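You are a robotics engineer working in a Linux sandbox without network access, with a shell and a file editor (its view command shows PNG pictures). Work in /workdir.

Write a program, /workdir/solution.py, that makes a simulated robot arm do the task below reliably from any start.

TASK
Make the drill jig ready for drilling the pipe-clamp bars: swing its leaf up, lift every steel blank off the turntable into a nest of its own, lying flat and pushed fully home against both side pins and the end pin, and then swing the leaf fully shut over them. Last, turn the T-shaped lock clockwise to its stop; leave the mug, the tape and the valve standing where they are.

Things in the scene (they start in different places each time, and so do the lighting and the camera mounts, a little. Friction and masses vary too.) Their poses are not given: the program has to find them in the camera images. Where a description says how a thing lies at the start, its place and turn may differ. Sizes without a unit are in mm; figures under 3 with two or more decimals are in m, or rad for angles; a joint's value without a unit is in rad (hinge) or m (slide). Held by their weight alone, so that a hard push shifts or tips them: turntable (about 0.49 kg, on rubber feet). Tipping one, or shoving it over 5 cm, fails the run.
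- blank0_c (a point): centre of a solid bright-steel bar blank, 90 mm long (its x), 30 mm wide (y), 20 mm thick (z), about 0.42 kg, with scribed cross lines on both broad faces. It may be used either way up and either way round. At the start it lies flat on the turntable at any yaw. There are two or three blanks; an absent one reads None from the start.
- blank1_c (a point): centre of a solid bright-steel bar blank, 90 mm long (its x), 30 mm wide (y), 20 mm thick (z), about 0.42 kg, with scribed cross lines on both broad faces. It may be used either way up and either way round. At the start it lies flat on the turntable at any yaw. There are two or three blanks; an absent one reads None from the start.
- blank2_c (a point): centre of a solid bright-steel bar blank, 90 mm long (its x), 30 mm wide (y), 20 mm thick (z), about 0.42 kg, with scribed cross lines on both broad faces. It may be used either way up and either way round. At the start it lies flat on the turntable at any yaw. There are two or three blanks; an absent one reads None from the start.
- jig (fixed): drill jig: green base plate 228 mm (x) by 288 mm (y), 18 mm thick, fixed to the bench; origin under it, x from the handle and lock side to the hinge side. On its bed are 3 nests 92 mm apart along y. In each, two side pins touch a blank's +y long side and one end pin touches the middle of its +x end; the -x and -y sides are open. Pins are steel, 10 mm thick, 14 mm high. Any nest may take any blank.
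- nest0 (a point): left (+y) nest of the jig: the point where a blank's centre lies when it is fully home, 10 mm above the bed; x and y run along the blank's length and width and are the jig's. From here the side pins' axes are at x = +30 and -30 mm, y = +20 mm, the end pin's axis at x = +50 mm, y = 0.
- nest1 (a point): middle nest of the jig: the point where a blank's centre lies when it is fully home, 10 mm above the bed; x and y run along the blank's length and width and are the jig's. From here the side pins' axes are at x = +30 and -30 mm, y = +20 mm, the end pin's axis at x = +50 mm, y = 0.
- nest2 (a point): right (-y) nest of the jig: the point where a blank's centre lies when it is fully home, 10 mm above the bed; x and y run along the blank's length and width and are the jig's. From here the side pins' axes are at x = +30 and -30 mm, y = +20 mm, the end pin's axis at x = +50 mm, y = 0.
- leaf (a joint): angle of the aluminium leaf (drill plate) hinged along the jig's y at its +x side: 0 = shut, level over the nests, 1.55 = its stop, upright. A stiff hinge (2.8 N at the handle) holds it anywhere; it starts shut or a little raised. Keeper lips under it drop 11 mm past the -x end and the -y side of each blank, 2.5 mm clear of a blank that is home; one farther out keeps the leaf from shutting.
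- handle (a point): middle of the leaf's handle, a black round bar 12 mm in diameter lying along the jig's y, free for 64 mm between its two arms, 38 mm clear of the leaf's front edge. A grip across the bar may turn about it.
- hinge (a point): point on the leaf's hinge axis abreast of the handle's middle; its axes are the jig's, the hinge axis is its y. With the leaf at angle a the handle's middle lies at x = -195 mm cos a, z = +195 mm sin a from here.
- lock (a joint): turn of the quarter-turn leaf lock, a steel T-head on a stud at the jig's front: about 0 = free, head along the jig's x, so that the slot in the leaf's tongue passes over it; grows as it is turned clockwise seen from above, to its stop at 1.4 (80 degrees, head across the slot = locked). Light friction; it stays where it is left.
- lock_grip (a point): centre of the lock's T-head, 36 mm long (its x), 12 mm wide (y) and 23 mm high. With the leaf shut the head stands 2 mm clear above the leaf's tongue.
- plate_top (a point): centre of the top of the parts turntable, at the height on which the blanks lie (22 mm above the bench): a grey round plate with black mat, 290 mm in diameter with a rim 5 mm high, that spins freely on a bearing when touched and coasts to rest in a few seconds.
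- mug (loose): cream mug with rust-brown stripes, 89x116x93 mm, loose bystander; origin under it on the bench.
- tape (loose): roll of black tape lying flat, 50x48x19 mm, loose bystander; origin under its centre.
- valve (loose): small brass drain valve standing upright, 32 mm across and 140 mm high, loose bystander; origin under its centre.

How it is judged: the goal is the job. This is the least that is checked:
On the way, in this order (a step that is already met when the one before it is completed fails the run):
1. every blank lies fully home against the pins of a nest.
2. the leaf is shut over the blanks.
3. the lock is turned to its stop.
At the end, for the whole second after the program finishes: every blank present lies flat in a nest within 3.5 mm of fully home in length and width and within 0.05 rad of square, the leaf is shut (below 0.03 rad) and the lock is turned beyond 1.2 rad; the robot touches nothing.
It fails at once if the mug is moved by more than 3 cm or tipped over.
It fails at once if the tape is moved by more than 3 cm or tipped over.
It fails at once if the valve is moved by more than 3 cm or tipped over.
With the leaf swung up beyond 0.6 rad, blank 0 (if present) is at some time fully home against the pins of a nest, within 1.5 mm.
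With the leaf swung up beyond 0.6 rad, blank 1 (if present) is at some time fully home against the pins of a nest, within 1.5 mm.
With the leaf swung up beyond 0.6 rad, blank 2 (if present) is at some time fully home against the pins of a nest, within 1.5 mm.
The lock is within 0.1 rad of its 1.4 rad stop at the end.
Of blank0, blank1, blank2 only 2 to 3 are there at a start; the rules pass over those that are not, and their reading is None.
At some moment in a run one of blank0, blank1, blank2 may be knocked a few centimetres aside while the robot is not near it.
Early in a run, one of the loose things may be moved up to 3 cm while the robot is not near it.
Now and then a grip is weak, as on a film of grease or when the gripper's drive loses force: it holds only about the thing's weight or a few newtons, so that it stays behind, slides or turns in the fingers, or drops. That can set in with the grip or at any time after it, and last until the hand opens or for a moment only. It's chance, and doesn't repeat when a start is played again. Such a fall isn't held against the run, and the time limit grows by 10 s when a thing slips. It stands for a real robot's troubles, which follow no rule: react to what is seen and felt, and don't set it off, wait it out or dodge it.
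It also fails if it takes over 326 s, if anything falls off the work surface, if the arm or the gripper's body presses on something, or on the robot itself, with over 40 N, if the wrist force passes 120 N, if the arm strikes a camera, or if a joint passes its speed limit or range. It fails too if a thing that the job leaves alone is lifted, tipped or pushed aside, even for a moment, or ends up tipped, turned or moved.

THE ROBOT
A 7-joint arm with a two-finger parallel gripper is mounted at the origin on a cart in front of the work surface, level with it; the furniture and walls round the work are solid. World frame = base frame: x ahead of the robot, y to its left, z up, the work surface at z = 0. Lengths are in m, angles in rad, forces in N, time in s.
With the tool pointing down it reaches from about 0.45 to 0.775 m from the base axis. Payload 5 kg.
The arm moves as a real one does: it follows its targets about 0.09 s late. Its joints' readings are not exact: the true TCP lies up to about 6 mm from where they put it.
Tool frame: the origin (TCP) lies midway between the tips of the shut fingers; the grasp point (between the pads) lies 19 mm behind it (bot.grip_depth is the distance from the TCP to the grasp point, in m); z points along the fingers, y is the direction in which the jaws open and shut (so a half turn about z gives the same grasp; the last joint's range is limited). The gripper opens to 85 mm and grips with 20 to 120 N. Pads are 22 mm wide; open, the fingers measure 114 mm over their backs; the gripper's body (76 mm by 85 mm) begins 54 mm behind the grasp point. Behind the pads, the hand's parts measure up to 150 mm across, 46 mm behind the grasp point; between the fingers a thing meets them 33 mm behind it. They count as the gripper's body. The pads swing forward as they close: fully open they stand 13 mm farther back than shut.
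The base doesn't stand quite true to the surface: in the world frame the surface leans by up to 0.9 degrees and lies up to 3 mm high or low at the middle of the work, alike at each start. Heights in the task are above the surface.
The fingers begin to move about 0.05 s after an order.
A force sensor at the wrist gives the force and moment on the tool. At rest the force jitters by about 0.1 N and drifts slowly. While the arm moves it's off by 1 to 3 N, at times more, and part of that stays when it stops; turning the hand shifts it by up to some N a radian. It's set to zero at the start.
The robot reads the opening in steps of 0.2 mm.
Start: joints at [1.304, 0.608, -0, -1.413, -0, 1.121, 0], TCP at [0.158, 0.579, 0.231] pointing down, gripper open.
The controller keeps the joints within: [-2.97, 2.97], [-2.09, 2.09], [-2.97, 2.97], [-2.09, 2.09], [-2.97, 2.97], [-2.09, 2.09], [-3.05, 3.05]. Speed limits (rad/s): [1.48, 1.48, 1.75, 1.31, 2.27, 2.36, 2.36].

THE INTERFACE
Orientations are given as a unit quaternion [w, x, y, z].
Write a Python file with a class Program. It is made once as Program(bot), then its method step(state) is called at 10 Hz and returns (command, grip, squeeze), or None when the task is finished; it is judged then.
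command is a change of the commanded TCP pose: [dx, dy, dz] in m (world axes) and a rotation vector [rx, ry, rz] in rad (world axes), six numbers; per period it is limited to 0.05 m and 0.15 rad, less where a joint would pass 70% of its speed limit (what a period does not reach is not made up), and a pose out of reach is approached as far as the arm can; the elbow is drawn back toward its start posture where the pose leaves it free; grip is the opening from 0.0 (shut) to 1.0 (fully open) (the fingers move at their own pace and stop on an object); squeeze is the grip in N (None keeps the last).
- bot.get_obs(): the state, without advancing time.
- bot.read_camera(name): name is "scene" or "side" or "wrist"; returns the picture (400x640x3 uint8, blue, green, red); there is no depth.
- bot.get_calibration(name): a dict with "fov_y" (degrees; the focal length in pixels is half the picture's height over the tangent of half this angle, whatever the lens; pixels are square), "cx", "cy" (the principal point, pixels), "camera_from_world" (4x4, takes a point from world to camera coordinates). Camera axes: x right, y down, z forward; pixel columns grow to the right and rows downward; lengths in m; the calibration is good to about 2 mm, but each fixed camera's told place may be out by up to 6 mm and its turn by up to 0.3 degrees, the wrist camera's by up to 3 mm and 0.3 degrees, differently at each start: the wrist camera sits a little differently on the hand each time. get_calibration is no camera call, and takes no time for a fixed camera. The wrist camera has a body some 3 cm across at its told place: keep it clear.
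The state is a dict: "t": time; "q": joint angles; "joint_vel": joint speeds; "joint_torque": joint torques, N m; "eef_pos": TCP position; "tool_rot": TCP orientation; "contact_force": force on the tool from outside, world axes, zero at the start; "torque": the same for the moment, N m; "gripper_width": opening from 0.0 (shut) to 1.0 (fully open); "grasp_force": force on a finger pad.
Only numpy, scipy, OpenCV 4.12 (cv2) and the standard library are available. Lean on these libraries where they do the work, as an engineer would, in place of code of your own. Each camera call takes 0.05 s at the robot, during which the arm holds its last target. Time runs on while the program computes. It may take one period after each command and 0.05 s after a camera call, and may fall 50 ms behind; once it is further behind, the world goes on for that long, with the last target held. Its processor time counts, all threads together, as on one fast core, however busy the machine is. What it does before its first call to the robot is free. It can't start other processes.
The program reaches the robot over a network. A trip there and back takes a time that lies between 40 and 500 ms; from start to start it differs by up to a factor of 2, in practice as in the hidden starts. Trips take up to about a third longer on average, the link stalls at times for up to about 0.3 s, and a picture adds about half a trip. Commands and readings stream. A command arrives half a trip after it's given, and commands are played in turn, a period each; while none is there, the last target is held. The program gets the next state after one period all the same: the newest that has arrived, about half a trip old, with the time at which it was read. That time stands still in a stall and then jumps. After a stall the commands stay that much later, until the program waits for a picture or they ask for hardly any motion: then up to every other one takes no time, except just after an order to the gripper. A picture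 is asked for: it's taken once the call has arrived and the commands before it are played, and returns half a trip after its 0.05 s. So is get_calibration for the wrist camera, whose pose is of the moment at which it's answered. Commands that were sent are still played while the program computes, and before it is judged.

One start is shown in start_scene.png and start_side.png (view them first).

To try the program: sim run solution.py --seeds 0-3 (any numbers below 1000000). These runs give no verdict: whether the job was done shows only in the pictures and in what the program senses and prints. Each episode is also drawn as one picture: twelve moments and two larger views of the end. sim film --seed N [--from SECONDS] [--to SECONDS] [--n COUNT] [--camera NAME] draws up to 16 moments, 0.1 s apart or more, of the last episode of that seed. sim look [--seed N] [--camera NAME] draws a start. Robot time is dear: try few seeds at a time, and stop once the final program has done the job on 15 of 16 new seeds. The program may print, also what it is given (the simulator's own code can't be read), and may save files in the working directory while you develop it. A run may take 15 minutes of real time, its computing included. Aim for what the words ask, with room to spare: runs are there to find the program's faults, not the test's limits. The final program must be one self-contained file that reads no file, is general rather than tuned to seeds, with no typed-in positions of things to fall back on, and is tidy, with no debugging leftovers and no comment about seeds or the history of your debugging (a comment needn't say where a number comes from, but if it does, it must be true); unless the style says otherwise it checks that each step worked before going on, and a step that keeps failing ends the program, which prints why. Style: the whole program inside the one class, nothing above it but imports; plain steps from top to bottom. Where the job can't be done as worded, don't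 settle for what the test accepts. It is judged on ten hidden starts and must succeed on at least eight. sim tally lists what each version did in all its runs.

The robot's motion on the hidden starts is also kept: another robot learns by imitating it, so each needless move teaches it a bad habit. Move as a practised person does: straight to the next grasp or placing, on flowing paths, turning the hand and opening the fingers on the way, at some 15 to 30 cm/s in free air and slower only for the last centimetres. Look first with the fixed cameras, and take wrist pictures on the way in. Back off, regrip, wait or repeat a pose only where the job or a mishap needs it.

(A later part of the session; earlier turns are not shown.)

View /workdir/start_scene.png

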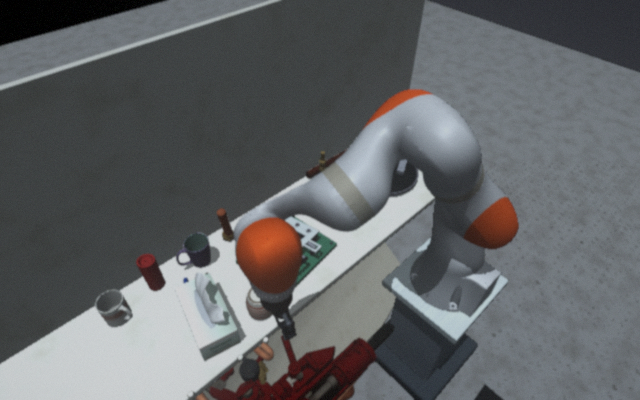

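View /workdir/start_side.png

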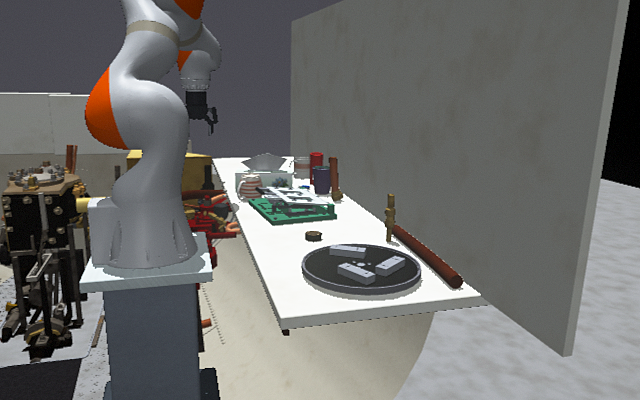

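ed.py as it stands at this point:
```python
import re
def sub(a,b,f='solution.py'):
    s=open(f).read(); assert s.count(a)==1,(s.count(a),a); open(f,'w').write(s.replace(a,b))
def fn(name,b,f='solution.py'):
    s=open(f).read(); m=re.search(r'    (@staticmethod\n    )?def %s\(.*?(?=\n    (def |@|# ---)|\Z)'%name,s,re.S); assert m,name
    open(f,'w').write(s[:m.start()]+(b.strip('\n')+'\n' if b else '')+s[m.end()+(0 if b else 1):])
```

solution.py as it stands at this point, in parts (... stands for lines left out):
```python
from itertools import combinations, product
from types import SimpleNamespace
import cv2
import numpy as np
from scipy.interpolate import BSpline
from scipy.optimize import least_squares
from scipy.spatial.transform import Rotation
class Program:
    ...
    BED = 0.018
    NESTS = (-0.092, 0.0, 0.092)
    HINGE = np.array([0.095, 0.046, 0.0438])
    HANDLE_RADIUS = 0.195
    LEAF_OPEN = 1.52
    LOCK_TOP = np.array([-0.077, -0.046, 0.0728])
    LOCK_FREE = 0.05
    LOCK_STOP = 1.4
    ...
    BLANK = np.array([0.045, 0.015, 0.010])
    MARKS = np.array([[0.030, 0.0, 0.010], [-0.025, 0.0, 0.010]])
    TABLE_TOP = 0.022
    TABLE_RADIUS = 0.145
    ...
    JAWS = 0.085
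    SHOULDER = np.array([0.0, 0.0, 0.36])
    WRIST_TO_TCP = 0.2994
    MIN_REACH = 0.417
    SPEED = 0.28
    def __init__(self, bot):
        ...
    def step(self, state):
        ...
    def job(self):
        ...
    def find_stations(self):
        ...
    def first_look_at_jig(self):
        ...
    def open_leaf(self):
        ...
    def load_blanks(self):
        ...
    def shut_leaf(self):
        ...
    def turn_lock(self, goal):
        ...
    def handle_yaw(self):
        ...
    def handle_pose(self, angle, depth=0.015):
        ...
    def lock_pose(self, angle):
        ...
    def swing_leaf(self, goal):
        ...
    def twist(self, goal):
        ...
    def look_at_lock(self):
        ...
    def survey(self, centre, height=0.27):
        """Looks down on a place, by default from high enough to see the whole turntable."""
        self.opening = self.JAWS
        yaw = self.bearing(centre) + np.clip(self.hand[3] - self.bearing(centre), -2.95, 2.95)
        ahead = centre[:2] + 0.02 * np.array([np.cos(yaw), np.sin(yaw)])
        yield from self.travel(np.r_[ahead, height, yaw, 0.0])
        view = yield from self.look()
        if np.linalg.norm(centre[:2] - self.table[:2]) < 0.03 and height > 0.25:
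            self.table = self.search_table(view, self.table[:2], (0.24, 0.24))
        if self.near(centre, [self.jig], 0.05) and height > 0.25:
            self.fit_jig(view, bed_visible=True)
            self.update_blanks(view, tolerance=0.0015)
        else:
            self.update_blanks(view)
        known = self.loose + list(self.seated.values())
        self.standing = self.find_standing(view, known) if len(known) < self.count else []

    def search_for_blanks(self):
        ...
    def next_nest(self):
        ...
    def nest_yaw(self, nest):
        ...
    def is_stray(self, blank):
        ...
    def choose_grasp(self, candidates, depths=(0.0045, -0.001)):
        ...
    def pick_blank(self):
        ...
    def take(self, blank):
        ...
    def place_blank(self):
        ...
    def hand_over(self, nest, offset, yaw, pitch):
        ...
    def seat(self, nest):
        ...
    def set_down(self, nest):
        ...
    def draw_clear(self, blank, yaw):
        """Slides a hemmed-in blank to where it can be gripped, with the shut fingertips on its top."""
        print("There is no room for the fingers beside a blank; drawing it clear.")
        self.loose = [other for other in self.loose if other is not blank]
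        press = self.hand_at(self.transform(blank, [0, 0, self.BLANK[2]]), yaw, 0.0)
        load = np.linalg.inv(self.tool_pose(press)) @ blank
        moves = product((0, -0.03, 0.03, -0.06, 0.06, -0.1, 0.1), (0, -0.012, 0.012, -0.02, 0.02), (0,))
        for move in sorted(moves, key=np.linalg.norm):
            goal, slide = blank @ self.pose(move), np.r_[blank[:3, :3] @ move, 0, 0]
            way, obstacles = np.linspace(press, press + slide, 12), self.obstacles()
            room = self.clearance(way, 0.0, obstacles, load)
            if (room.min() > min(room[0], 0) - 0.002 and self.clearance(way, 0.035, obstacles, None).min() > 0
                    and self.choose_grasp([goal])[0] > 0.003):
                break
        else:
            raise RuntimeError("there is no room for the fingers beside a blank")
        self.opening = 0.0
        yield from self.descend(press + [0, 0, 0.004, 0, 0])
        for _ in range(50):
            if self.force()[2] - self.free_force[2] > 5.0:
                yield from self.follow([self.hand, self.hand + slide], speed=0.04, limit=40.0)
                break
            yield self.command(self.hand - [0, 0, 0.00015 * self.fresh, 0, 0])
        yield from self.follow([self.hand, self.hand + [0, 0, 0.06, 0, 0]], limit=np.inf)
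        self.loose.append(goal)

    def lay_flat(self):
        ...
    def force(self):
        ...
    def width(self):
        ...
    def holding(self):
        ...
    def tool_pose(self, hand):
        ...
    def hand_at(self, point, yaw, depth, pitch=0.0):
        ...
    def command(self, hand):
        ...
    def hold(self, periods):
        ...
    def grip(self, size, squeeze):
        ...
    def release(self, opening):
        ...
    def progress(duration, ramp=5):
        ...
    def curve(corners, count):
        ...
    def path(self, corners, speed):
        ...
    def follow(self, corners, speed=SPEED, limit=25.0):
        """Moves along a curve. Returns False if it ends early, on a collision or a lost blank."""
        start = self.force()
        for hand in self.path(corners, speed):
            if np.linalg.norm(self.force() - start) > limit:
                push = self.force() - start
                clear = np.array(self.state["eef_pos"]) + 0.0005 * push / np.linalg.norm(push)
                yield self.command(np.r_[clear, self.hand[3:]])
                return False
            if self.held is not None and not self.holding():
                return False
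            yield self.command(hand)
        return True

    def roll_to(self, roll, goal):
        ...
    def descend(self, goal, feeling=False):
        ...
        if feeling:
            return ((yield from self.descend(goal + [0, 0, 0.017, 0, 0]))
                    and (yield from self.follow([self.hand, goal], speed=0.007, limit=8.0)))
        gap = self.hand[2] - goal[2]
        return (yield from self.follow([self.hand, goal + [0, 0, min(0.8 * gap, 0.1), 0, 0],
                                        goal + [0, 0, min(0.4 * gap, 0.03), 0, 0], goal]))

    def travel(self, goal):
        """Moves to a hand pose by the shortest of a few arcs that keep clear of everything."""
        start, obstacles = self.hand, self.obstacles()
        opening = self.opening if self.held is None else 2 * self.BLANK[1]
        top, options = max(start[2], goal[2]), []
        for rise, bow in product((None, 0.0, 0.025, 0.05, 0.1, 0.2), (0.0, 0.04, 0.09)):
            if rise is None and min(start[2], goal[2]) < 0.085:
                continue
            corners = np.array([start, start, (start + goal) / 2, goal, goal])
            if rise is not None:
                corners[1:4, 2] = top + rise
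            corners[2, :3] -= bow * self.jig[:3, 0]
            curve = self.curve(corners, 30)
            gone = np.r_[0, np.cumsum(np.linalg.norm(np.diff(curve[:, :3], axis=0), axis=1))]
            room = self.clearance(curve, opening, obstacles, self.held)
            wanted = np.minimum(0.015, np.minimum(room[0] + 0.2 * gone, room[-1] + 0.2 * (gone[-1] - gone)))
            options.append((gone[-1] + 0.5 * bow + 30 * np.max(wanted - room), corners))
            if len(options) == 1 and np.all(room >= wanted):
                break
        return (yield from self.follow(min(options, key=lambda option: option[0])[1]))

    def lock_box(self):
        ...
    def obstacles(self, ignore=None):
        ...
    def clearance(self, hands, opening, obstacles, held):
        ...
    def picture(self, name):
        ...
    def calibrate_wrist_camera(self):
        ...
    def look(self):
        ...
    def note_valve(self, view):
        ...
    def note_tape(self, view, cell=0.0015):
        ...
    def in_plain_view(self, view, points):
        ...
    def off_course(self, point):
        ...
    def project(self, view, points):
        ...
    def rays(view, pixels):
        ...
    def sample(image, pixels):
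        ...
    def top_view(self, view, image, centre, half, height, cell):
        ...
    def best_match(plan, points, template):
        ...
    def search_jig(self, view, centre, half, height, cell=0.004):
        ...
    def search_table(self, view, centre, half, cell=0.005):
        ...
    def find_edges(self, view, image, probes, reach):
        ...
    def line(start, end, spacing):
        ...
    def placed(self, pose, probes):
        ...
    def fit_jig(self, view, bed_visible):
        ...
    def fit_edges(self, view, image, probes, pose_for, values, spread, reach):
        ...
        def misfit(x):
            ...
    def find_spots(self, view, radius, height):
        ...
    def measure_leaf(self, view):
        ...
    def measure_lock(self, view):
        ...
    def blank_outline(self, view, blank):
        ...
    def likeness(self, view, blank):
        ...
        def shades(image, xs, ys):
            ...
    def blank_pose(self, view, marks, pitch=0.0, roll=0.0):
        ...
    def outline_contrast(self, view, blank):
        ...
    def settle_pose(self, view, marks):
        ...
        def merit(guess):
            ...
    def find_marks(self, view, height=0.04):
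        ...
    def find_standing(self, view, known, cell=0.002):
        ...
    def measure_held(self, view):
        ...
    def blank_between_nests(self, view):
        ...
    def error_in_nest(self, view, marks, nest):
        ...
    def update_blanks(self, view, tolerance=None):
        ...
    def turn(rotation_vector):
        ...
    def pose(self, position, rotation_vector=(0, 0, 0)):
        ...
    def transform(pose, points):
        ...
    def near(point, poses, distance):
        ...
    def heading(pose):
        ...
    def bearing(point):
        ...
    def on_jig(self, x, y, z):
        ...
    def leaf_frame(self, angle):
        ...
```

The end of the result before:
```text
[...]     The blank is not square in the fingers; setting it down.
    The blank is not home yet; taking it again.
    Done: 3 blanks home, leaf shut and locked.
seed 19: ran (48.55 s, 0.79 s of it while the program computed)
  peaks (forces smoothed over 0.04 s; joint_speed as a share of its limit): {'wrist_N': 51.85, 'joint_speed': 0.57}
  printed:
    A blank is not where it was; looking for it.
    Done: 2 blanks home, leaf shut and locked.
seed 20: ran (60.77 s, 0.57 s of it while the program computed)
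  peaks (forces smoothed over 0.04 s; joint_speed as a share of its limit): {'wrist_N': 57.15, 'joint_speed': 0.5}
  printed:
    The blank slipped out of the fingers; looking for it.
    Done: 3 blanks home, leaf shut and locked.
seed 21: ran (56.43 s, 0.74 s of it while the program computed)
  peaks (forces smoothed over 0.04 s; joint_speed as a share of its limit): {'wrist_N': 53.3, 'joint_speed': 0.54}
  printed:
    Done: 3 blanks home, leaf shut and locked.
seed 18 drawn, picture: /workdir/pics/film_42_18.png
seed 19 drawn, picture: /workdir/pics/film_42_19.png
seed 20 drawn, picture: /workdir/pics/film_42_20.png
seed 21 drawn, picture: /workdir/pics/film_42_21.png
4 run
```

```bash
cd /workdir && sim film --seed 16 --from 55.5 --to 65.15 --n 16 --camera wrist; sim tally | tail -3
```

View /workdir/pics/part_4_16.png

View /workdir/pics/film_42_18.png

```text
picture: /workdir/pics/part_4_16.png
version 11, dev.py: 1 runs, on seeds 16; peak wrist force 124 N, highest fall 88 mm, largest shift of a thing to be left alone 3 mm
version 12, dev.py: 1 runs, on seeds 16; peak wrist force 128 N, highest fall 88 mm, largest shift of a thing to be left alone 2 mm
version 13, solution.py as it stands: 4 runs, on seeds 18-21; peak wrist force 60 N, highest fall 0 mm, largest shift of a thing to be left alone 0 mm
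```

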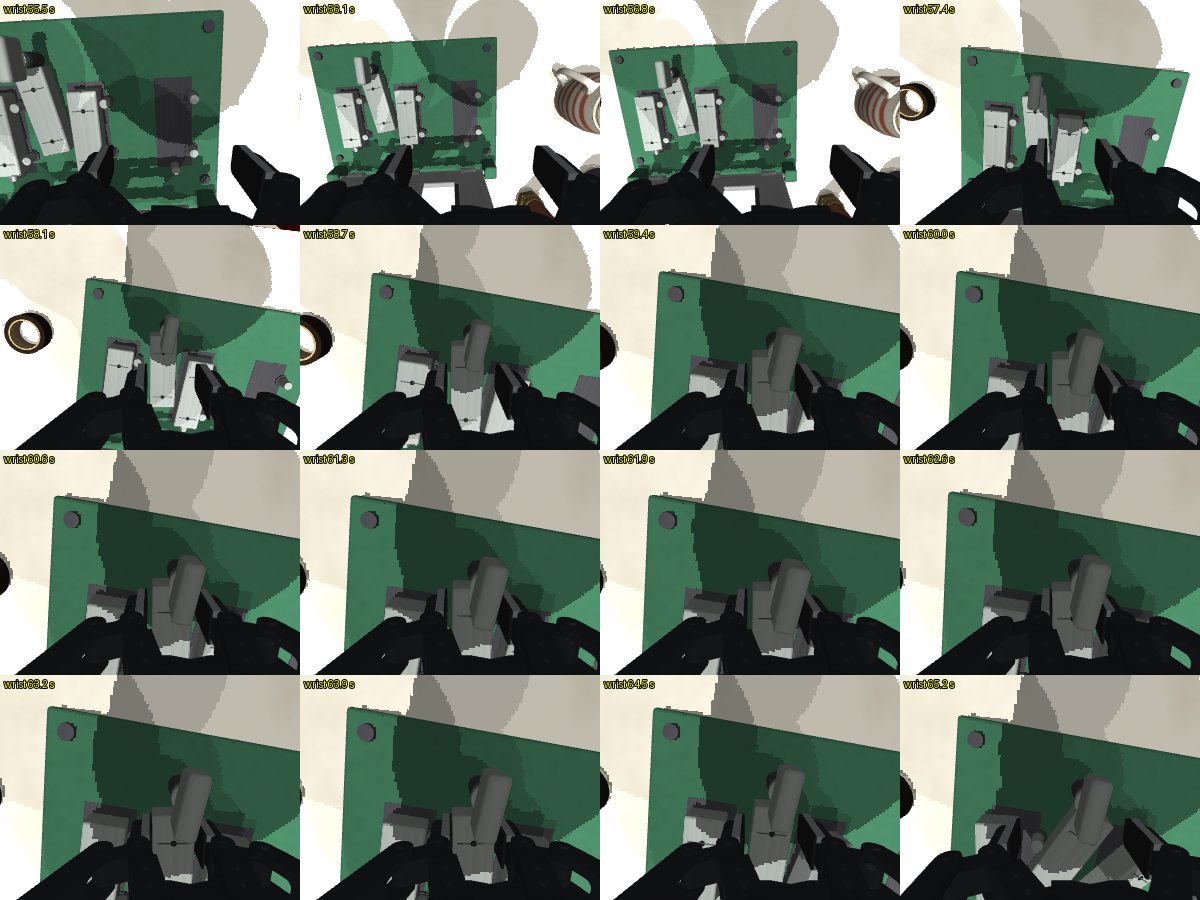

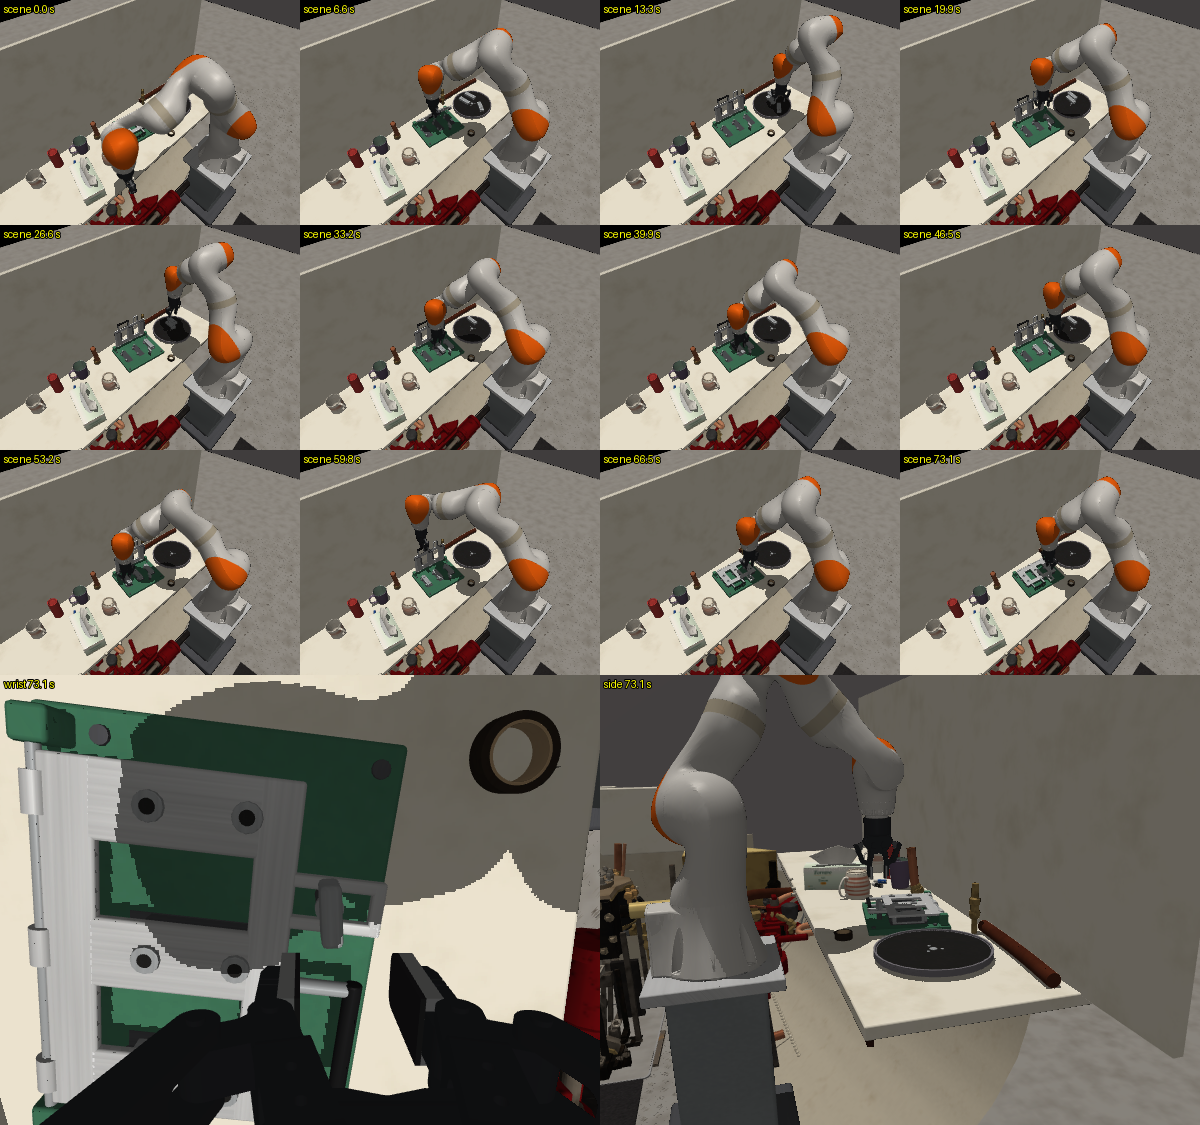

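```bash
cd /workdir && sim film --seed 18 --from 21 --to 36 --n 16 --camera wrist; sim film --seed 19 --from 10 --to 30 --n 16 --camera wrist
```

View /workdir/pics/part_5_18.png

View /workdir/pics/part_6_19.png

```text
picture: /workdir/pics/part_5_18.png
picture: /workdir/pics/part_6_19.png
```

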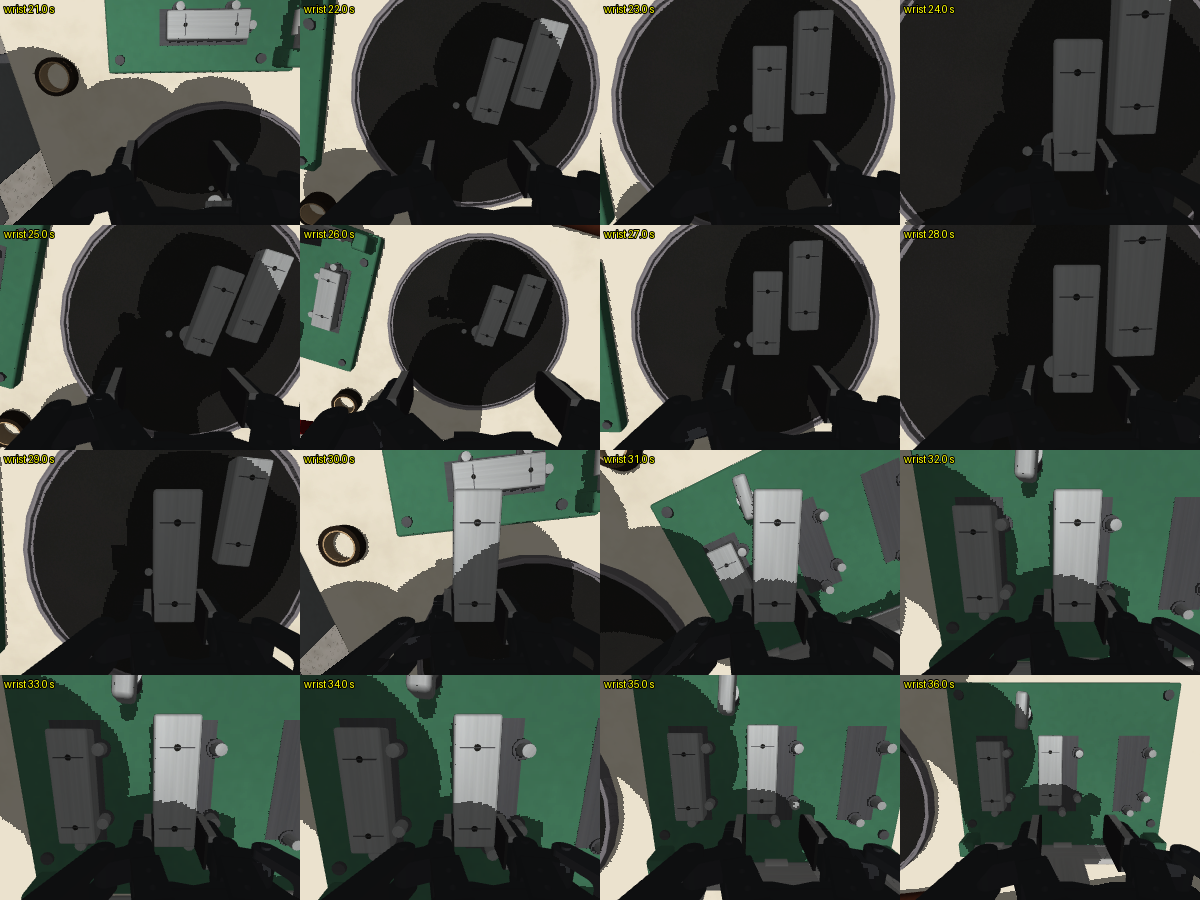

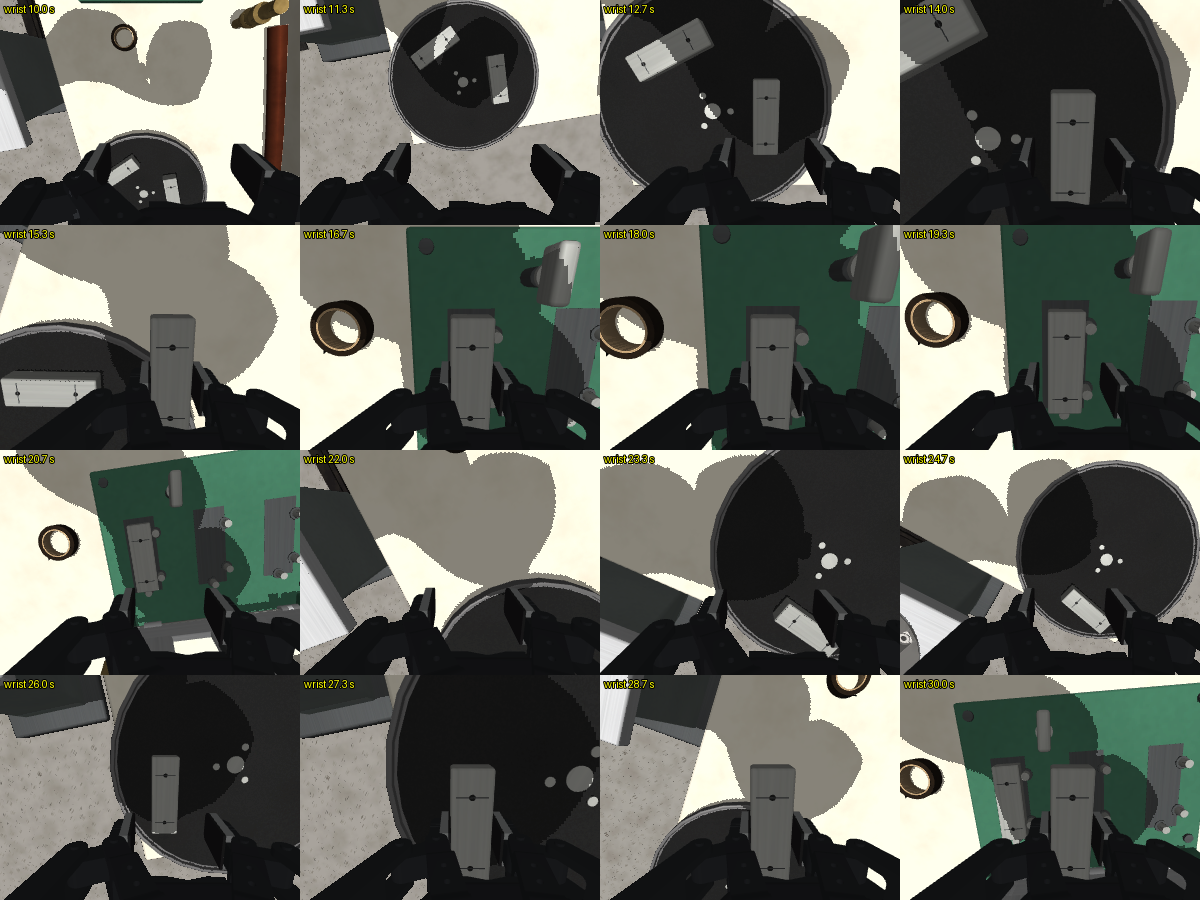

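```bash
cd /workdir && cat > e17.py <<'EOF'
from ed import *
sub('''    def travel(self, goal):
        """Moves to a hand pose by the shortest of a few arcs that keep clear of everything."""
''','''    def travel(self, goal):
        """Moves to a hand pose, rising over what it bumps into. Returns False if its blank is lost."""
        for _ in range(3):
            if (yield from self.follow(self.plan(goal))):
                return True
            if self.held is not None and not self.holding():
                return False
            print("The hand has bumped into something; rising.")
            yield from self.follow([self.hand, self.hand + [0, 0, 0.03, 0, 0]], speed=0.02)
        raise RuntimeError("the hand's way is blocked")

    def plan(self, goal):
        """The corners of the shortest of a few arcs that keep clear of everything."""
''')
sub('return (yield from self.follow(min(options, key=lambda option: option[0])[1]))','return min(options, key=lambda option: option[0])[1]')
sub('''            if np.linalg.norm(self.force() - start) > limit:
                push = self.force() - start
''','''            push = self.force() - start
            if np.linalg.norm(push) > limit and np.linalg.norm(self.force()) > np.linalg.norm(start) - limit:
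''')
sub('[0, 0, 0.06, 0, 0]], limit=np.inf)','[0, 0, 0.06, 0, 0]])')
sub('''        self.opening = self.JAWS
        yaw = self.bearing(centre)''','''        narrow, self.opening = self.opening / self.JAWS, self.JAWS
        yaw = self.bearing(centre)''')
sub('''        yield from self.travel(np.r_[ahead, height, yaw, 0.0])
''','''        for change, wide, squeeze in self.travel(np.r_[ahead, height, yaw, 0.0]):
            yield change, wide if self.hand[2] > 0.11 else narrow, squeeze
''')
sub('''        """Looks down on a place, by default from high enough to see the whole turntable."""''',
'''        """Looks down on a place, by default from high enough to see the whole turntable.

        The fingers open out of the camera's way once they are clear of the work.
        """''')
EOF
python3 e17.py; sed -n 1,600p solution.py
```

```text
from itertools import combinations, product
from types import SimpleNamespace

import cv2
import numpy as np
from scipy.interpolate import BSpline
from scipy.optimize import least_squares
from scipy.spatial.transform import Rotation


class Program:
    """Opens the drill jig, loads every blank, shuts the leaf and locks it.

    The job is a generator that yields one command per period. Lengths are in m. A pose is a 4x4
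    matrix. A hand pose is [x, y, z, yaw, pitch]: the TCP, the heading of the hand's camera side
    (not wrapped, so it also tells how the last joint stands) and a turn about the jaws' axis.
    """

    # The jig, in a frame on the bench under the middle nest.
    BED = 0.018
    NESTS = (-0.092, 0.0, 0.092)
    HINGE = np.array([0.095, 0.046, 0.0438])
    HANDLE_RADIUS = 0.195
    LEAF_OPEN = 1.52
    LOCK_TOP = np.array([-0.077, -0.046, 0.0728])
    LOCK_FREE = 0.05
    LOCK_STOP = 1.4

    # A blank, in a frame at its centre. Its two punch marks are not evenly placed.
    BLANK = np.array([0.045, 0.015, 0.010])
    MARKS = np.array([[0.030, 0.0, 0.010], [-0.025, 0.0, 0.010]])
    TABLE_TOP = 0.022
    TABLE_RADIUS = 0.145

    # The robot.
    JAWS = 0.085
    SHOULDER = np.array([0.0, 0.0, 0.36])
    WRIST_TO_TCP = 0.2994
    MIN_REACH = 0.417
    SPEED = 0.28

    def __init__(self, bot):
        self.bot = bot
        self.state = bot.get_obs()
        self.fresh = True
        self.position = np.array(self.state["eef_pos"])
        self.rotation = Rotation.from_quat(self.state["tool_rot"], scalar_first=True).as_matrix()
        self.hand = np.r_[self.position, self.heading(self.rotation), 0.0]
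        self.opening, self.squeeze = self.JAWS, 20.0
        self.told_mount = self.mount = self.free_force = None
        self.up = np.array([0.0, 0.0, 1.0])
        self.jig = self.table = self.valve = self.tape = self.side = self.held = None
        self.leaf = self.lock = self.roll = 0.0
        self.loose, self.standing = [], []
        self.seated = {}
        self.count = 2
        self.commands = self.job()

    def step(self, state):
        self.fresh = state["t"] > self.state["t"]
        self.state = state
        try:
            return next(self.commands, None)
        except RuntimeError as reason:
            print(f"Stopped: {reason}")
            return None

    # ------------------------------------------------------------------ the job

    def job(self):
        self.calibrate_wrist_camera()
        self.find_stations()
        yield from self.first_look_at_jig()
        yield from self.open_leaf()
        yield from self.survey(self.table)
        for _ in range(4):
            yield from self.load_blanks()
            if (yield from self.shut_leaf()):
                break
            yield from self.open_leaf()
        else:
            raise RuntimeError("the leaf does not shut over the blanks")
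        yield from self.turn_lock(self.LOCK_STOP)
        print(f"Done: {len(self.seated)} blanks home, leaf shut and locked.")

    def find_stations(self):
        """Places the jig and the turntable roughly, from the fixed side camera."""
        view = self.picture("side")
        self.jig = self.search_jig(view, np.array([0.55, 0.0]), (0.35, 0.65), self.BED / 4)
        self.table = self.search_table(view, np.array([0.55, 0.0]), (0.35, 0.65))
        self.side = np.copysign(1, self.bearing(self.jig[:3, 3]) - self.heading(self.jig))

    def first_look_at_jig(self):
        above = self.on_jig(-0.04, 0.02 * self.side, 0.3)
        yield from self.follow([self.hand, np.r_[above, self.handle_yaw(), 0.0]])
        view = yield from self.look()
        self.jig = self.search_jig(view, self.jig[:2, 3], (0.22, 0.26), self.BED)
        self.fit_jig(view, bed_visible=False)
        self.leaf = self.measure_leaf(view)

    def open_leaf(self):
        for attempt in range(6):
            if self.leaf > self.LEAF_OPEN - 0.06:
                self.up = self.jig[:3, 2]
                return
            if attempt:
                print(f"The leaf stayed at {self.leaf:.2f} rad; taking the handle again.")
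            yield from self.swing_leaf(self.LEAF_OPEN)
            yield from self.follow([self.hand, self.hand + [0, 0, 0.055, 0, 0]])
            view = yield from self.look()
            self.fit_jig(view, bed_visible=self.leaf > 1.2)
            self.leaf = self.measure_leaf(view)
        raise RuntimeError("the leaf does not open")

    def load_blanks(self):
        for _ in range(15):
            if len(self.seated) == len(self.NESTS) or (len(self.seated) >= self.count and not self.loose):
                return
            if not self.loose:
                yield from self.lay_flat() if self.standing else self.search_for_blanks()
            elif (yield from self.pick_blank()):
                yield from self.place_blank()
        raise RuntimeError("a blank cannot be brought home")

    def shut_leaf(self):
        """Returns False if something had to be, or has to be, put right first."""
        self.side = np.copysign(1, self.hand[3] - self.heading(self.jig))
        above = self.handle_pose(self.leaf) + [0, 0, 0.05, 0, 0]
        self.opening = 0.04
        yield from self.travel(above)
        view = yield from self.look()
        self.fit_jig(view, bed_visible=True)
        self.leaf = self.measure_leaf(view)
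        self.update_blanks(view, tolerance=0.004)
        if len(self.seated) < self.count:
            print("A blank has left its nest; putting it back.")
            return False
        if self.measure_lock(view) > 0.2:
            print("The lock is not in line with the leaf's slot; turning it back.")
            yield from self.travel(self.lock_pose(0.0) + [0, 0, 0.08, 0, 0])
            yield from self.look_at_lock()
            yield from self.turn_lock(self.LOCK_FREE)
            return False
        for _ in range(4):
            blocked = yield from self.swing_leaf(0.0)
            if self.leaf < 0.15:
                yield from self.travel(self.lock_pose(0.0) + [0, 0, 0.08, 0, 0])
            else:
                yield from self.follow([self.hand, self.hand + [0, 0, 0.055, 0, 0]])
            view = yield from self.look()
            self.fit_jig(view, bed_visible=False)
            self.leaf = self.measure_leaf(view)
            if (blocked and self.leaf > 0.03) or (self.leaf < 0.02 and self.blank_between_nests(view)):
                print("A blank is in the leaf's way; opening it again.")
                self.seated = {}
                return False
            if self.leaf < 0.02:
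                self.lock = self.measure_lock(view)
                return True
            print(f"The leaf stayed at {self.leaf:.2f} rad; taking the handle again.")
        raise RuntimeError("the leaf does not shut")

    def turn_lock(self, goal):
        for _ in range(4):
            self.opening = 0.036
            yield from self.descend(self.lock_pose(self.lock))
            if (yield from self.grip(0.012, 25.0)):
                yield from self.twist(goal)
            yield from self.release(0.034)
            yield from self.follow([self.hand, self.hand + [0, 0, 0.08, 0, 0]])
            yield from self.look_at_lock()
            if abs(self.lock - goal) < 0.07:
                return
            print(f"The lock stayed at {self.lock:.2f} rad; turning it again.")
        raise RuntimeError("the lock does not turn")

    # ------------------------------------------------------------------ leaf and lock

    def handle_yaw(self):
        return self.heading(self.jig) + self.side * np.pi / 2

    def handle_pose(self, angle, depth=0.015):
        bar = self.transform(self.jig @ self.leaf_frame(angle), [-self.HANDLE_RADIUS, 0, 0])
        return self.hand_at(bar, self.handle_yaw(), depth)

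    def lock_pose(self, angle):
        return self.hand_at(self.on_jig(*self.LOCK_TOP), self.heading(self.jig) - angle, 0.017)

    def swing_leaf(self, goal):
        """Takes the handle, swings it to the goal and lets go. Returns whether it met a stop.

        On the way up the bar rolls towards the fingertips, so it is taken deeper at first.
        """
        start, shutting = self.leaf, goal < self.leaf
        depth, rolling = (0.013, 0.0) if shutting else (0.019, 0.0055)
        self.opening = 0.038
        grasp = self.handle_pose(start, depth)
        if abs(grasp[3] - self.hand[3]) > 0.5:
            yield from self.travel(grasp + [0, 0, 0.05, 0, 0])
        yield from self.descend(grasp)
        stopped, give = False, np.zeros(3)
        if (yield from self.grip(0.012, 20.0)):
            end = 0.015 if shutting else goal
            angles = start + (end - start) * self.progress(abs(end - start) / 0.85, ramp=7)
            for angle in np.r_[angles, np.arange(0.01, -0.042, -0.005) if shutting else []]:
                along = (self.jig @ self.leaf_frame(self.leaf))[:3, 2] * (-1 if shutting else 1)
                load = self.force() - self.free_force
                stopped = -load @ along > (10.0 if abs(angle - goal) < 0.04 else 25.0)
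                if stopped or self.width() < 0.006:
                    break
                if self.fresh:
                    give += 1.5e-5 * (load - (load @ along) * along)
                self.leaf = angle
                yield self.command(self.handle_pose(angle, depth - rolling * (angle - start)) + np.r_[give, 0, 0])
        yield from self.release(0.038)
        return stopped

    def twist(self, goal):
        """Turns the gripped lock, giving way sideways. When locking, goes on until the stop is felt."""
        start, rest_torque, locking = self.lock, self.state["torque"][2], goal == self.LOCK_STOP
        end = goal - 0.03 if locking else goal
        angles = start + (end - start) * self.progress(abs(end - start) / 1.2)
        give = np.zeros(3)
        for angle in np.r_[angles, np.arange(end + 0.012, goal + 0.09, 0.012) if locking else []]:
            if angle > self.LOCK_STOP - 0.13 and self.state["torque"][2] - rest_torque > 0.3:
                break
            if self.fresh:
                give[:2] += 1.5e-5 * (self.force() - self.free_force)[:2]
            yield self.command(self.lock_pose(angle) + np.r_[give, 0, 0])

    def look_at_lock(self):
        view = yield from self.look()
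        self.fit_jig(view, bed_visible=False)
        self.lock = self.measure_lock(view)

    # ------------------------------------------------------------------ blanks

    def survey(self, centre, height=0.27):
        """Looks down on a place, by default from high enough to see the whole turntable.

        The fingers open out of the camera's way once they are clear of the work.
        """
        narrow, self.opening = self.opening / self.JAWS, self.JAWS
        yaw = self.bearing(centre) + np.clip(self.hand[3] - self.bearing(centre), -2.95, 2.95)
        ahead = centre[:2] + 0.02 * np.array([np.cos(yaw), np.sin(yaw)])
        for change, wide, squeeze in self.travel(np.r_[ahead, height, yaw, 0.0]):
            yield change, wide if self.hand[2] > 0.11 else narrow, squeeze
        view = yield from self.look()
        if np.linalg.norm(centre[:2] - self.table[:2]) < 0.03 and height > 0.25:
            self.table = self.search_table(view, self.table[:2], (0.24, 0.24))
        if self.near(centre, [self.jig], 0.05) and height > 0.25:
            self.fit_jig(view, bed_visible=True)
            self.update_blanks(view, tolerance=0.0015)
        else:
            self.update_blanks(view)
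        known = self.loose + list(self.seated.values())
        self.standing = self.find_standing(view, known) if len(known) < self.count else []

    def search_for_blanks(self):
        places = [self.table, (self.table + self.jig[:3, 3]) / 2, self.on_jig(-0.04, 0, 0)]
        for place in sorted(places, key=lambda place: np.linalg.norm(place - self.hand[:3])):
            yield from self.survey(place)
            if self.loose or self.standing or len(self.seated) >= self.count:
                return
        raise RuntimeError("a blank is nowhere to be seen")

    def next_nest(self):
        """Nests fill from -y, so that a blank knocked off its pins stays out of the empty ones."""
        table_on_left = self.transform(np.linalg.inv(self.jig), self.table)[1] > 0
        order = (1, 2, 0) if self.count == 2 and table_on_left else (0, 1, 2)
        return min((nest for nest in order if nest not in self.seated),
                   key=lambda nest: self.near(self.on_jig(0, self.NESTS[nest], 0), self.loose + self.standing, 0.06))

    def nest_yaw(self, nest):
        """Heading that keeps the camera away from the raised leaf, the way round that the last joint allows."""
        yaw = self.heading(self.jig)
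        turn = self.bearing(self.on_jig(0, self.NESTS[nest], 0)) - yaw
        return yaw + np.copysign(np.pi, turn if abs(turn) > 0.07 else self.hand[3] - yaw)

    def is_stray(self, blank):
        return not self.near(self.table, [blank], self.TABLE_RADIUS)

    def choose_grasp(self, candidates, depths=(0.0045, -0.001)):
        """Returns the room, blank, hand pose and opening of the grip that fits and turns the hand least.

        Strays from the turntable come first. A grip far off centre or a shallow one is a last resort.
        """
        options = []
        place_yaw = self.nest_yaw(self.next_nest())
        shapes = list(product((0, -0.007, 0.007, -0.02, 0.02, -0.033, 0.033), (0.052, 0.043, 0.036), depths))
        for blank, half_turns in product(candidates, range(-2, 3)):
            yaw = self.heading(blank) + half_turns * np.pi
            stray = self.is_stray(blank)
            if abs(yaw - self.bearing(blank[:3, 3])) > (np.pi + 0.15 if stray else 3.0):
                continue
            pitch = -np.arcsin(blank[:3, 0] @ self.up) * (-1) ** half_turns
            effort = (abs(yaw - self.hand[3]) + abs(yaw - place_yaw) - 10 * stray
                      + 3 * np.linalg.norm(blank[:2, 3] - self.hand[:2]))
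            obstacles = self.obstacles(ignore=blank)
            for shift, opening, depth in shapes:
                grasp = self.hand_at(self.transform(blank, [shift, 0, 0]), yaw, depth, pitch)
                room = self.clearance([grasp], opening, obstacles, None)[0]
                cost = (effort + 30 * abs(shift) + 20 * (abs(shift) > 0.01) - 30 * opening - 300 * depth
                        + 1000 * max(0.0, 0.006 - room) + 100 * (room < 0.0015))
                options.append((cost, room, blank, grasp, opening))
                if room > 0.006 and shift == 0:
                    break
        return min(options, key=lambda option: option[0])[1:]

    def pick_blank(self):
        """Looks at a blank from just above until it is found lying still, and grips it."""
        room, blank, grasp, self.opening = self.choose_grasp(self.loose)
        for _ in range(5):
            expected = blank[:3, 3]
            yield from self.travel(np.r_[grasp[:3] + [0, 0, 0.085], grasp[3], 0.0])
            view = yield from self.look()
< truncated lines 317-320 >
...ot blank]
                yield from self.survey(expected, 0.2)
                return False
            nearest = min(seen, key=lambda other: np.linalg.norm(other[:3, 3] - expected))
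            room, blank, grasp, self.opening = self.choose_grasp([nearest])
            if room < 0.0015:
                room, blank, grasp, self.opening = self.choose_grasp(self.loose)
            if self.near(expected, [blank], 0.015) and abs(grasp[3] - self.hand[3]) < 0.5:
                break
        if room < 0.0015:
            yield from self.draw_clear(blank, grasp[3])
            return False
        if not (yield from self.descend(grasp, self.is_stray(blank))) or not (yield from self.grip(0.031, 30.0)):
            print("Missed the blank; looking again.")
            yield from self.release(0.046)
            return False
        self.loose = [other for other in self.loose if other is not blank]
        yield from self.take(blank)
        return True

    def take(self, blank):
        """Notes how a blank is held, and draws it out lengthwise if it reaches under the lock's head."""
        self.held = np.linalg.inv(self.tool_pose(self.hand)) @ blank
        away = blank[:3, 0] * np.sign(blank[:3, 0] @ (blank[:3, 3] - self.on_jig(*self.LOCK_TOP)))
        way = self.hand + np.outer(np.arange(0, 0.06, 0.004), np.r_[away, 0, 0])
        first_free = np.argmax(self.clearance(way, 2 * self.BLANK[1], [self.lock_box()], self.held) > 0.006)
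        if first_free:
            yield from self.follow([self.hand, way[first_free]], speed=0.015, limit=15.0)

    def place_blank(self):
        nest = self.next_nest()
        square = abs(self.held[0, 3]) < 0.01 and abs(self.held[1, 2]) < 0.1 and self.width() < 0.031
        spot = (-0.004, -0.004, 0.019) if square else (-0.008, -0.016, 0.03)
        yield from self.travel(self.hand_over(nest, spot, self.nest_yaw(nest), -np.arcsin(self.held[0, 2])))
        if self.holding():
            view = yield from self.look()
            self.fit_jig(view, bed_visible=True)
            square &= self.measure_held(view)
            yield from self.seat(nest) if square else self.set_down(nest)
        else:
            print("The blank slipped out of the fingers; looking for it.")
            self.held = None
            yield from self.release(0.046)
            yield from self.survey(np.array(self.state["eef_pos"]), 0.2)
            return
        self.held = None
        yield from self.release(0.046 if square else 0.04)
        check = np.r_[self.on_jig(0.012, 0.5 * self.NESTS[nest], 0.145), self.hand[3], 0.0]
        yield from self.follow([self.hand, self.hand + [0, 0, 0.07, 0, 0], check])
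        view = yield from self.look()
        self.fit_jig(view, bed_visible=True)
        self.update_blanks(view, tolerance=0.001)
        if nest not in self.seated:
            print("The blank is not home yet; taking it again.")

    def hand_over(self, nest, offset, yaw, pitch):
        """Hand pose that holds the blank at an offset from home."""
        home = np.array([0, self.NESTS[nest], self.BED + self.BLANK[2]])
        hand = np.r_[self.on_jig(*(home + offset)), yaw, pitch]
        hand[:3] -= self.tool_pose(hand)[:3, :3] @ self.held[:3, 3]
        return hand

    def seat(self, nest):
        """Lowers the blank to just above the bed, pushes it against the pins and eases off."""
        skew = self.heading(self.jig) - self.heading(self.tool_pose(self.hand) @ self.held)
        yaw = self.hand[3] + (skew + np.pi / 2) % np.pi - np.pi / 2
        offsets = (-0.003, -0.003, 0.01), (-0.003, -0.003, 0.0009), (0.0006, 0.0006, 0.0009)
        corners = [self.hand] + [self.hand_over(nest, offset, yaw, self.hand[4]) for offset in offsets]
        yield from self.follow(corners, speed=0.028, limit=12.0)
        pushed = np.zeros(3)
        for period in range(25):
            load = self.jig[:3, :3].T @ (self.free_force - self.force())
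            if not self.holding() or np.all((load[:2] > 4.5) | (pushed[:2] > 0.004)):
                break
            move = np.zeros(3)
            if self.fresh and period:
                move[:2] = np.clip(5e-5 * (8.0 - load[:2]), -4e-4, 4e-4 * (pushed[:2] <= 0.004))
                move[2] = 2e-4 * (load[2] < -8.0)
            pushed += move
            yield self.command(self.hand + np.r_[self.jig[:3, :3] @ move, 0, 0])
        yield self.command(np.r_[self.state["eef_pos"] - 0.0004 * self.up, self.hand[3:]])
        yield from self.hold(1)

    def set_down(self, nest):
        """Lays a blank that is not held squarely beside its nest, to be gripped afresh."""
        print("The blank is not square in the fingers; setting it down.")
        beside = [self.hand_over(nest, (-0.008, -0.016, z), *self.hand[3:]) for z in (0.019, 0.002)]
        yield from self.follow([self.hand, *beside], speed=0.015, limit=4.0)

    def draw_clear(self, blank, yaw):
        """Slides a hemmed-in blank to where it can be gripped, with the shut fingertips on its top."""
        print("There is no room for the fingers beside a blank; drawing it clear.")
        self.loose = [other for other in self.loose if other is not blank]
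        press = self.hand_at(self.transform(blank, [0, 0, self.BLANK[2]]), yaw, 0.0)
        load = np.linalg.inv(self.tool_pose(press)) @ blank
        moves = product((0, -0.03, 0.03, -0.06, 0.06, -0.1, 0.1), (0, -0.012, 0.012, -0.02, 0.02), (0,))
        for move in sorted(moves, key=np.linalg.norm):
            goal, slide = blank @ self.pose(move), np.r_[blank[:3, :3] @ move, 0, 0]
            way, obstacles = np.linspace(press, press + slide, 12), self.obstacles()
            room = self.clearance(way, 0.0, obstacles, load)
            if (room.min() > min(room[0], 0) - 0.002 and self.clearance(way, 0.035, obstacles, None).min() > 0
                    and self.choose_grasp([goal])[0] > 0.003):
                break
        else:
            raise RuntimeError("there is no room for the fingers beside a blank")
        self.opening = 0.0
        yield from self.descend(press + [0, 0, 0.004, 0, 0])
        for _ in range(50):
            if self.force()[2] - self.free_force[2] > 5.0:
                yield from self.follow([self.hand, self.hand + slide], speed=0.04, limit=40.0)
                break
            yield self.command(self.hand - [0, 0, 0.00015 * self.fresh, 0, 0])
        yield from self.follow([self.hand, self.hand + [0, 0, 0.06, 0, 0]])
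        self.loose.append(goal)

    def lay_flat(self):
        """Takes a blank that stands on a narrow side to the empty turntable, and tips it over there."""
        print("A blank stands on a narrow side; laying it flat.")
        room, blank, grasp, self.opening = self.choose_grasp(self.standing, depths=(-0.004,))
        if room < 0.0015:
            raise RuntimeError("there is no room for the fingers beside a standing blank")
        yield from self.travel(grasp + [0, 0, 0.06, 0, 0])
        if (yield from self.descend(grasp, True)) and (yield from self.grip(0.02, 30.0)):
            self.standing = []
            yield from self.take(blank)
            height = self.TABLE_TOP + 0.027 - self.transform(np.linalg.inv(self.jig), self.table)[2]
            low = np.r_[self.table[:2], height, self.bearing(self.table), 0.0]
            if (yield from self.travel(low + [0, 0, 0.025, 0, 0])):
                yield from self.roll_to(0.75 * np.sign(self.jig[1, 3] - self.table[1]), low)
                yield from self.follow([low, low - [0, 0, 0.013, 0, 0]], speed=0.003, limit=3.0)
            self.held = None
            yield from self.release(0.032)
            back = -0.05 * self.tool_pose(self.hand)[:3, 2]
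            yield from self.follow([self.hand, self.hand + np.r_[back, 0, 0]], speed=0.1)
            yield from self.roll_to(0.0, self.hand + [0, 0, 0.06, 0, 0])
            yield from self.survey(self.table)
        else:
            yield from self.release(0.04)
            yield from self.survey(blank[:3, 3], 0.2)

    # ------------------------------------------------------------------ moving

    def force(self):
        return np.array(self.state["contact_force"])

    def width(self):
        return self.state["gripper_width"] * self.JAWS

    def holding(self):
        return self.width() > 0.016

    def tool_pose(self, hand):
        """Square to the bench, but leaning out where the wrist would come too near the shoulder."""
        position, yaw, pitch = hand[:3], hand[3], hand[4]
        level = self.turn(np.cross([0, 0, 1], self.up))
        rotation = level @ self.turn([0, 0, yaw]) @ self.turn([0, pitch, 0]) @ self.turn([np.pi + self.roll, 0, 0])
        wrist = position - self.WRIST_TO_TCP * rotation[:, 2] - self.SHOULDER
        short = np.sqrt(max(self.MIN_REACH ** 2 - wrist[2] ** 2, 0.0)) - np.hypot(*wrist[:2])
        if short > 0:
            axis = np.array([-wrist[1], wrist[0], 0.0]) / np.hypot(*wrist[:2])
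            rotation = self.turn(axis * short / self.WRIST_TO_TCP) @ rotation
        pose = np.eye(4)
        pose[:3, :3], pose[:3, 3] = rotation, position
        return pose

    def hand_at(self, point, yaw, depth, pitch=0.0):
        """Hand pose whose fingertips reach the given depth past a point."""
        hand = np.r_[point, yaw, pitch]
        hand[:3] += depth * self.tool_pose(hand)[:3, 2]
        return hand

    def command(self, hand):
        pose = self.tool_pose(hand)
        turn = Rotation.from_matrix(pose[:3, :3] @ self.rotation.T).as_rotvec()
        change = np.r_[pose[:3, 3] - self.position, turn]
        self.hand, self.position, self.rotation = np.array(hand), pose[:3, 3], pose[:3, :3]
        return change, self.opening / self.JAWS, self.squeeze

    def hold(self, periods):
        for _ in range(periods):
            yield np.zeros(6), self.opening / self.JAWS, self.squeeze

    def grip(self, size, squeeze):
        """Shuts the fingers and returns whether they hold something of the given size."""
        self.opening, self.squeeze = 0.0, squeeze
        for _ in range(15):
            before = self.width()
            yield from self.hold(1)
            settled = self.fresh and abs(self.width() - before) < 0.001
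            if settled and (self.state["grasp_force"] > 0.5 * squeeze or self.width() < size):
                break
        return abs(self.width() - size) < 0.006

    def release(self, opening):
        self.opening = opening
        for _ in range(10):
            yield from self.hold(1)
            if self.width() > opening - 0.008:
                break

    @staticmethod
    def progress(duration, ramp=5):
        """Share of a move that is done after each period, starting and ending gently."""
        rate = np.convolve(np.ones(max(1, int(np.ceil(duration * 10)))), np.hanning(ramp + 2)[1:-1])
        return np.cumsum(rate) / rate.sum()

    @staticmethod
    def curve(corners, count):
        """Points on a curve that joins the first corner to the last and rounds those between."""
        degree = min(2, len(corners) - 1)
        knots = np.r_[[0] * degree, np.linspace(0, 1, len(corners) - degree + 1), [1] * degree]
        return BSpline(knots, np.array(corners), degree)(np.linspace(0, 1, count))

    def path(self, corners, speed):
        """Hand poses along a curve, one per period, within the joints' speeds and landing slowly."""
        curve = self.curve(corners, 150)
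        steps = np.diff(curve, axis=0)
        lengths = np.linalg.norm(steps[:, :3], axis=1)
        speed = np.minimum(speed, 0.035 + 6.0 * np.cumsum(lengths[::-1])[::-1])
        reach = np.linalg.norm(curve[:, :3] + [0, 0, self.WRIST_TO_TCP] - self.SHOULDER, axis=1)
        last_joint = np.arctan2(curve[:, 1], curve[:, 0]) - curve[:, 3]
        times = np.max([lengths / speed, np.abs(np.diff(reach)) / 0.23, np.abs(steps[:, 3]) / 1.35,
                        np.abs(np.diff(last_joint)) / 1.4, np.abs(steps[:, 4]) / 0.6], axis=0)
        times = np.r_[0, np.cumsum(times + 1e-9)]
        moments = self.progress(times[-1], ramp=4) * times[-1]
        return np.column_stack([np.interp(moments, times, column) for column in curve.T])

    def follow(self, corners, speed=SPEED, limit=25.0):
        """Moves along a curve. Returns False if it ends early, on a collision or a lost blank."""
        start = self.force()
        for hand in self.path(corners, speed):
            push = self.force() - start
            if np.linalg.norm(push) > limit and np.linalg.norm(self.force()) > np.linalg.norm(start) - limit:
                clear = np.array(self.state["eef_pos"]) + 0.0005 * push / np.linalg.norm(push)
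                yield self.command(np.r_[clear, self.hand[3:]])
                return False
            if self.held is not None and not self.holding():
                return False
            yield self.command(hand)
        return True

    def roll_to(self, roll, goal):
        """Leans the hand sideways, about the blank's length, on a straight move to the goal."""
        start, first = self.hand, self.roll
        for share in self.progress(1.4):
            self.roll = first + share * (roll - first)
            yield self.command(start + share * (goal - start))

    def descend(self, goal, feeling=False):
        """Comes down on a grasp, lined up with it for the last centimetres, and if asked by feel."""
        if feeling:
            return ((yield from self.descend(goal + [0, 0, 0.017, 0, 0]))
                    and (yield from self.follow([self.hand, goal], speed=0.007, limit=8.0)))
        gap = self.hand[2] - goal[2]
        return (yield from self.follow([self.hand, goal + [0, 0, min(0.8 * gap, 0.1), 0, 0],
                                        goal + [0, 0, min(0.4 * gap, 0.03), 0, 0], goal]))

    def travel(self, goal):
        """Moves to a hand pose, rising over what it bumps into. Returns False if its blank is lost."""
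        for _ in range(3):
            if (yield from self.follow(self.plan(goal))):
                return True
            if self.held is not None and not self.holding():
                return False
            print("The hand has bumped into something; rising.")
            yield from self.follow([self.hand, self.hand + [0, 0, 0.03, 0, 0]], speed=0.02)
        raise RuntimeError("the hand's way is blocked")

    def plan(self, goal):
        """The corners of the shortest of a few arcs that keep clear of everything."""
        start, obstacles = self.hand, self.obstacles()
        opening = self.opening if self.held is None else 2 * self.BLANK[1]
        top, options = max(start[2], goal[2]), []
        for rise, bow in product((None, 0.0, 0.025, 0.05, 0.1, 0.2), (0.0, 0.04, 0.09)):
            if rise is None and min(start[2], goal[2]) < 0.085:
                continue
            corners = np.array([start, start, (start + goal) / 2, goal, goal])
            if rise is not None:
                corners[1:4, 2] = top + rise
            corners[2, :3] -= bow * self.jig[:3, 0]
            curve = self.curve(corners, 30)
```

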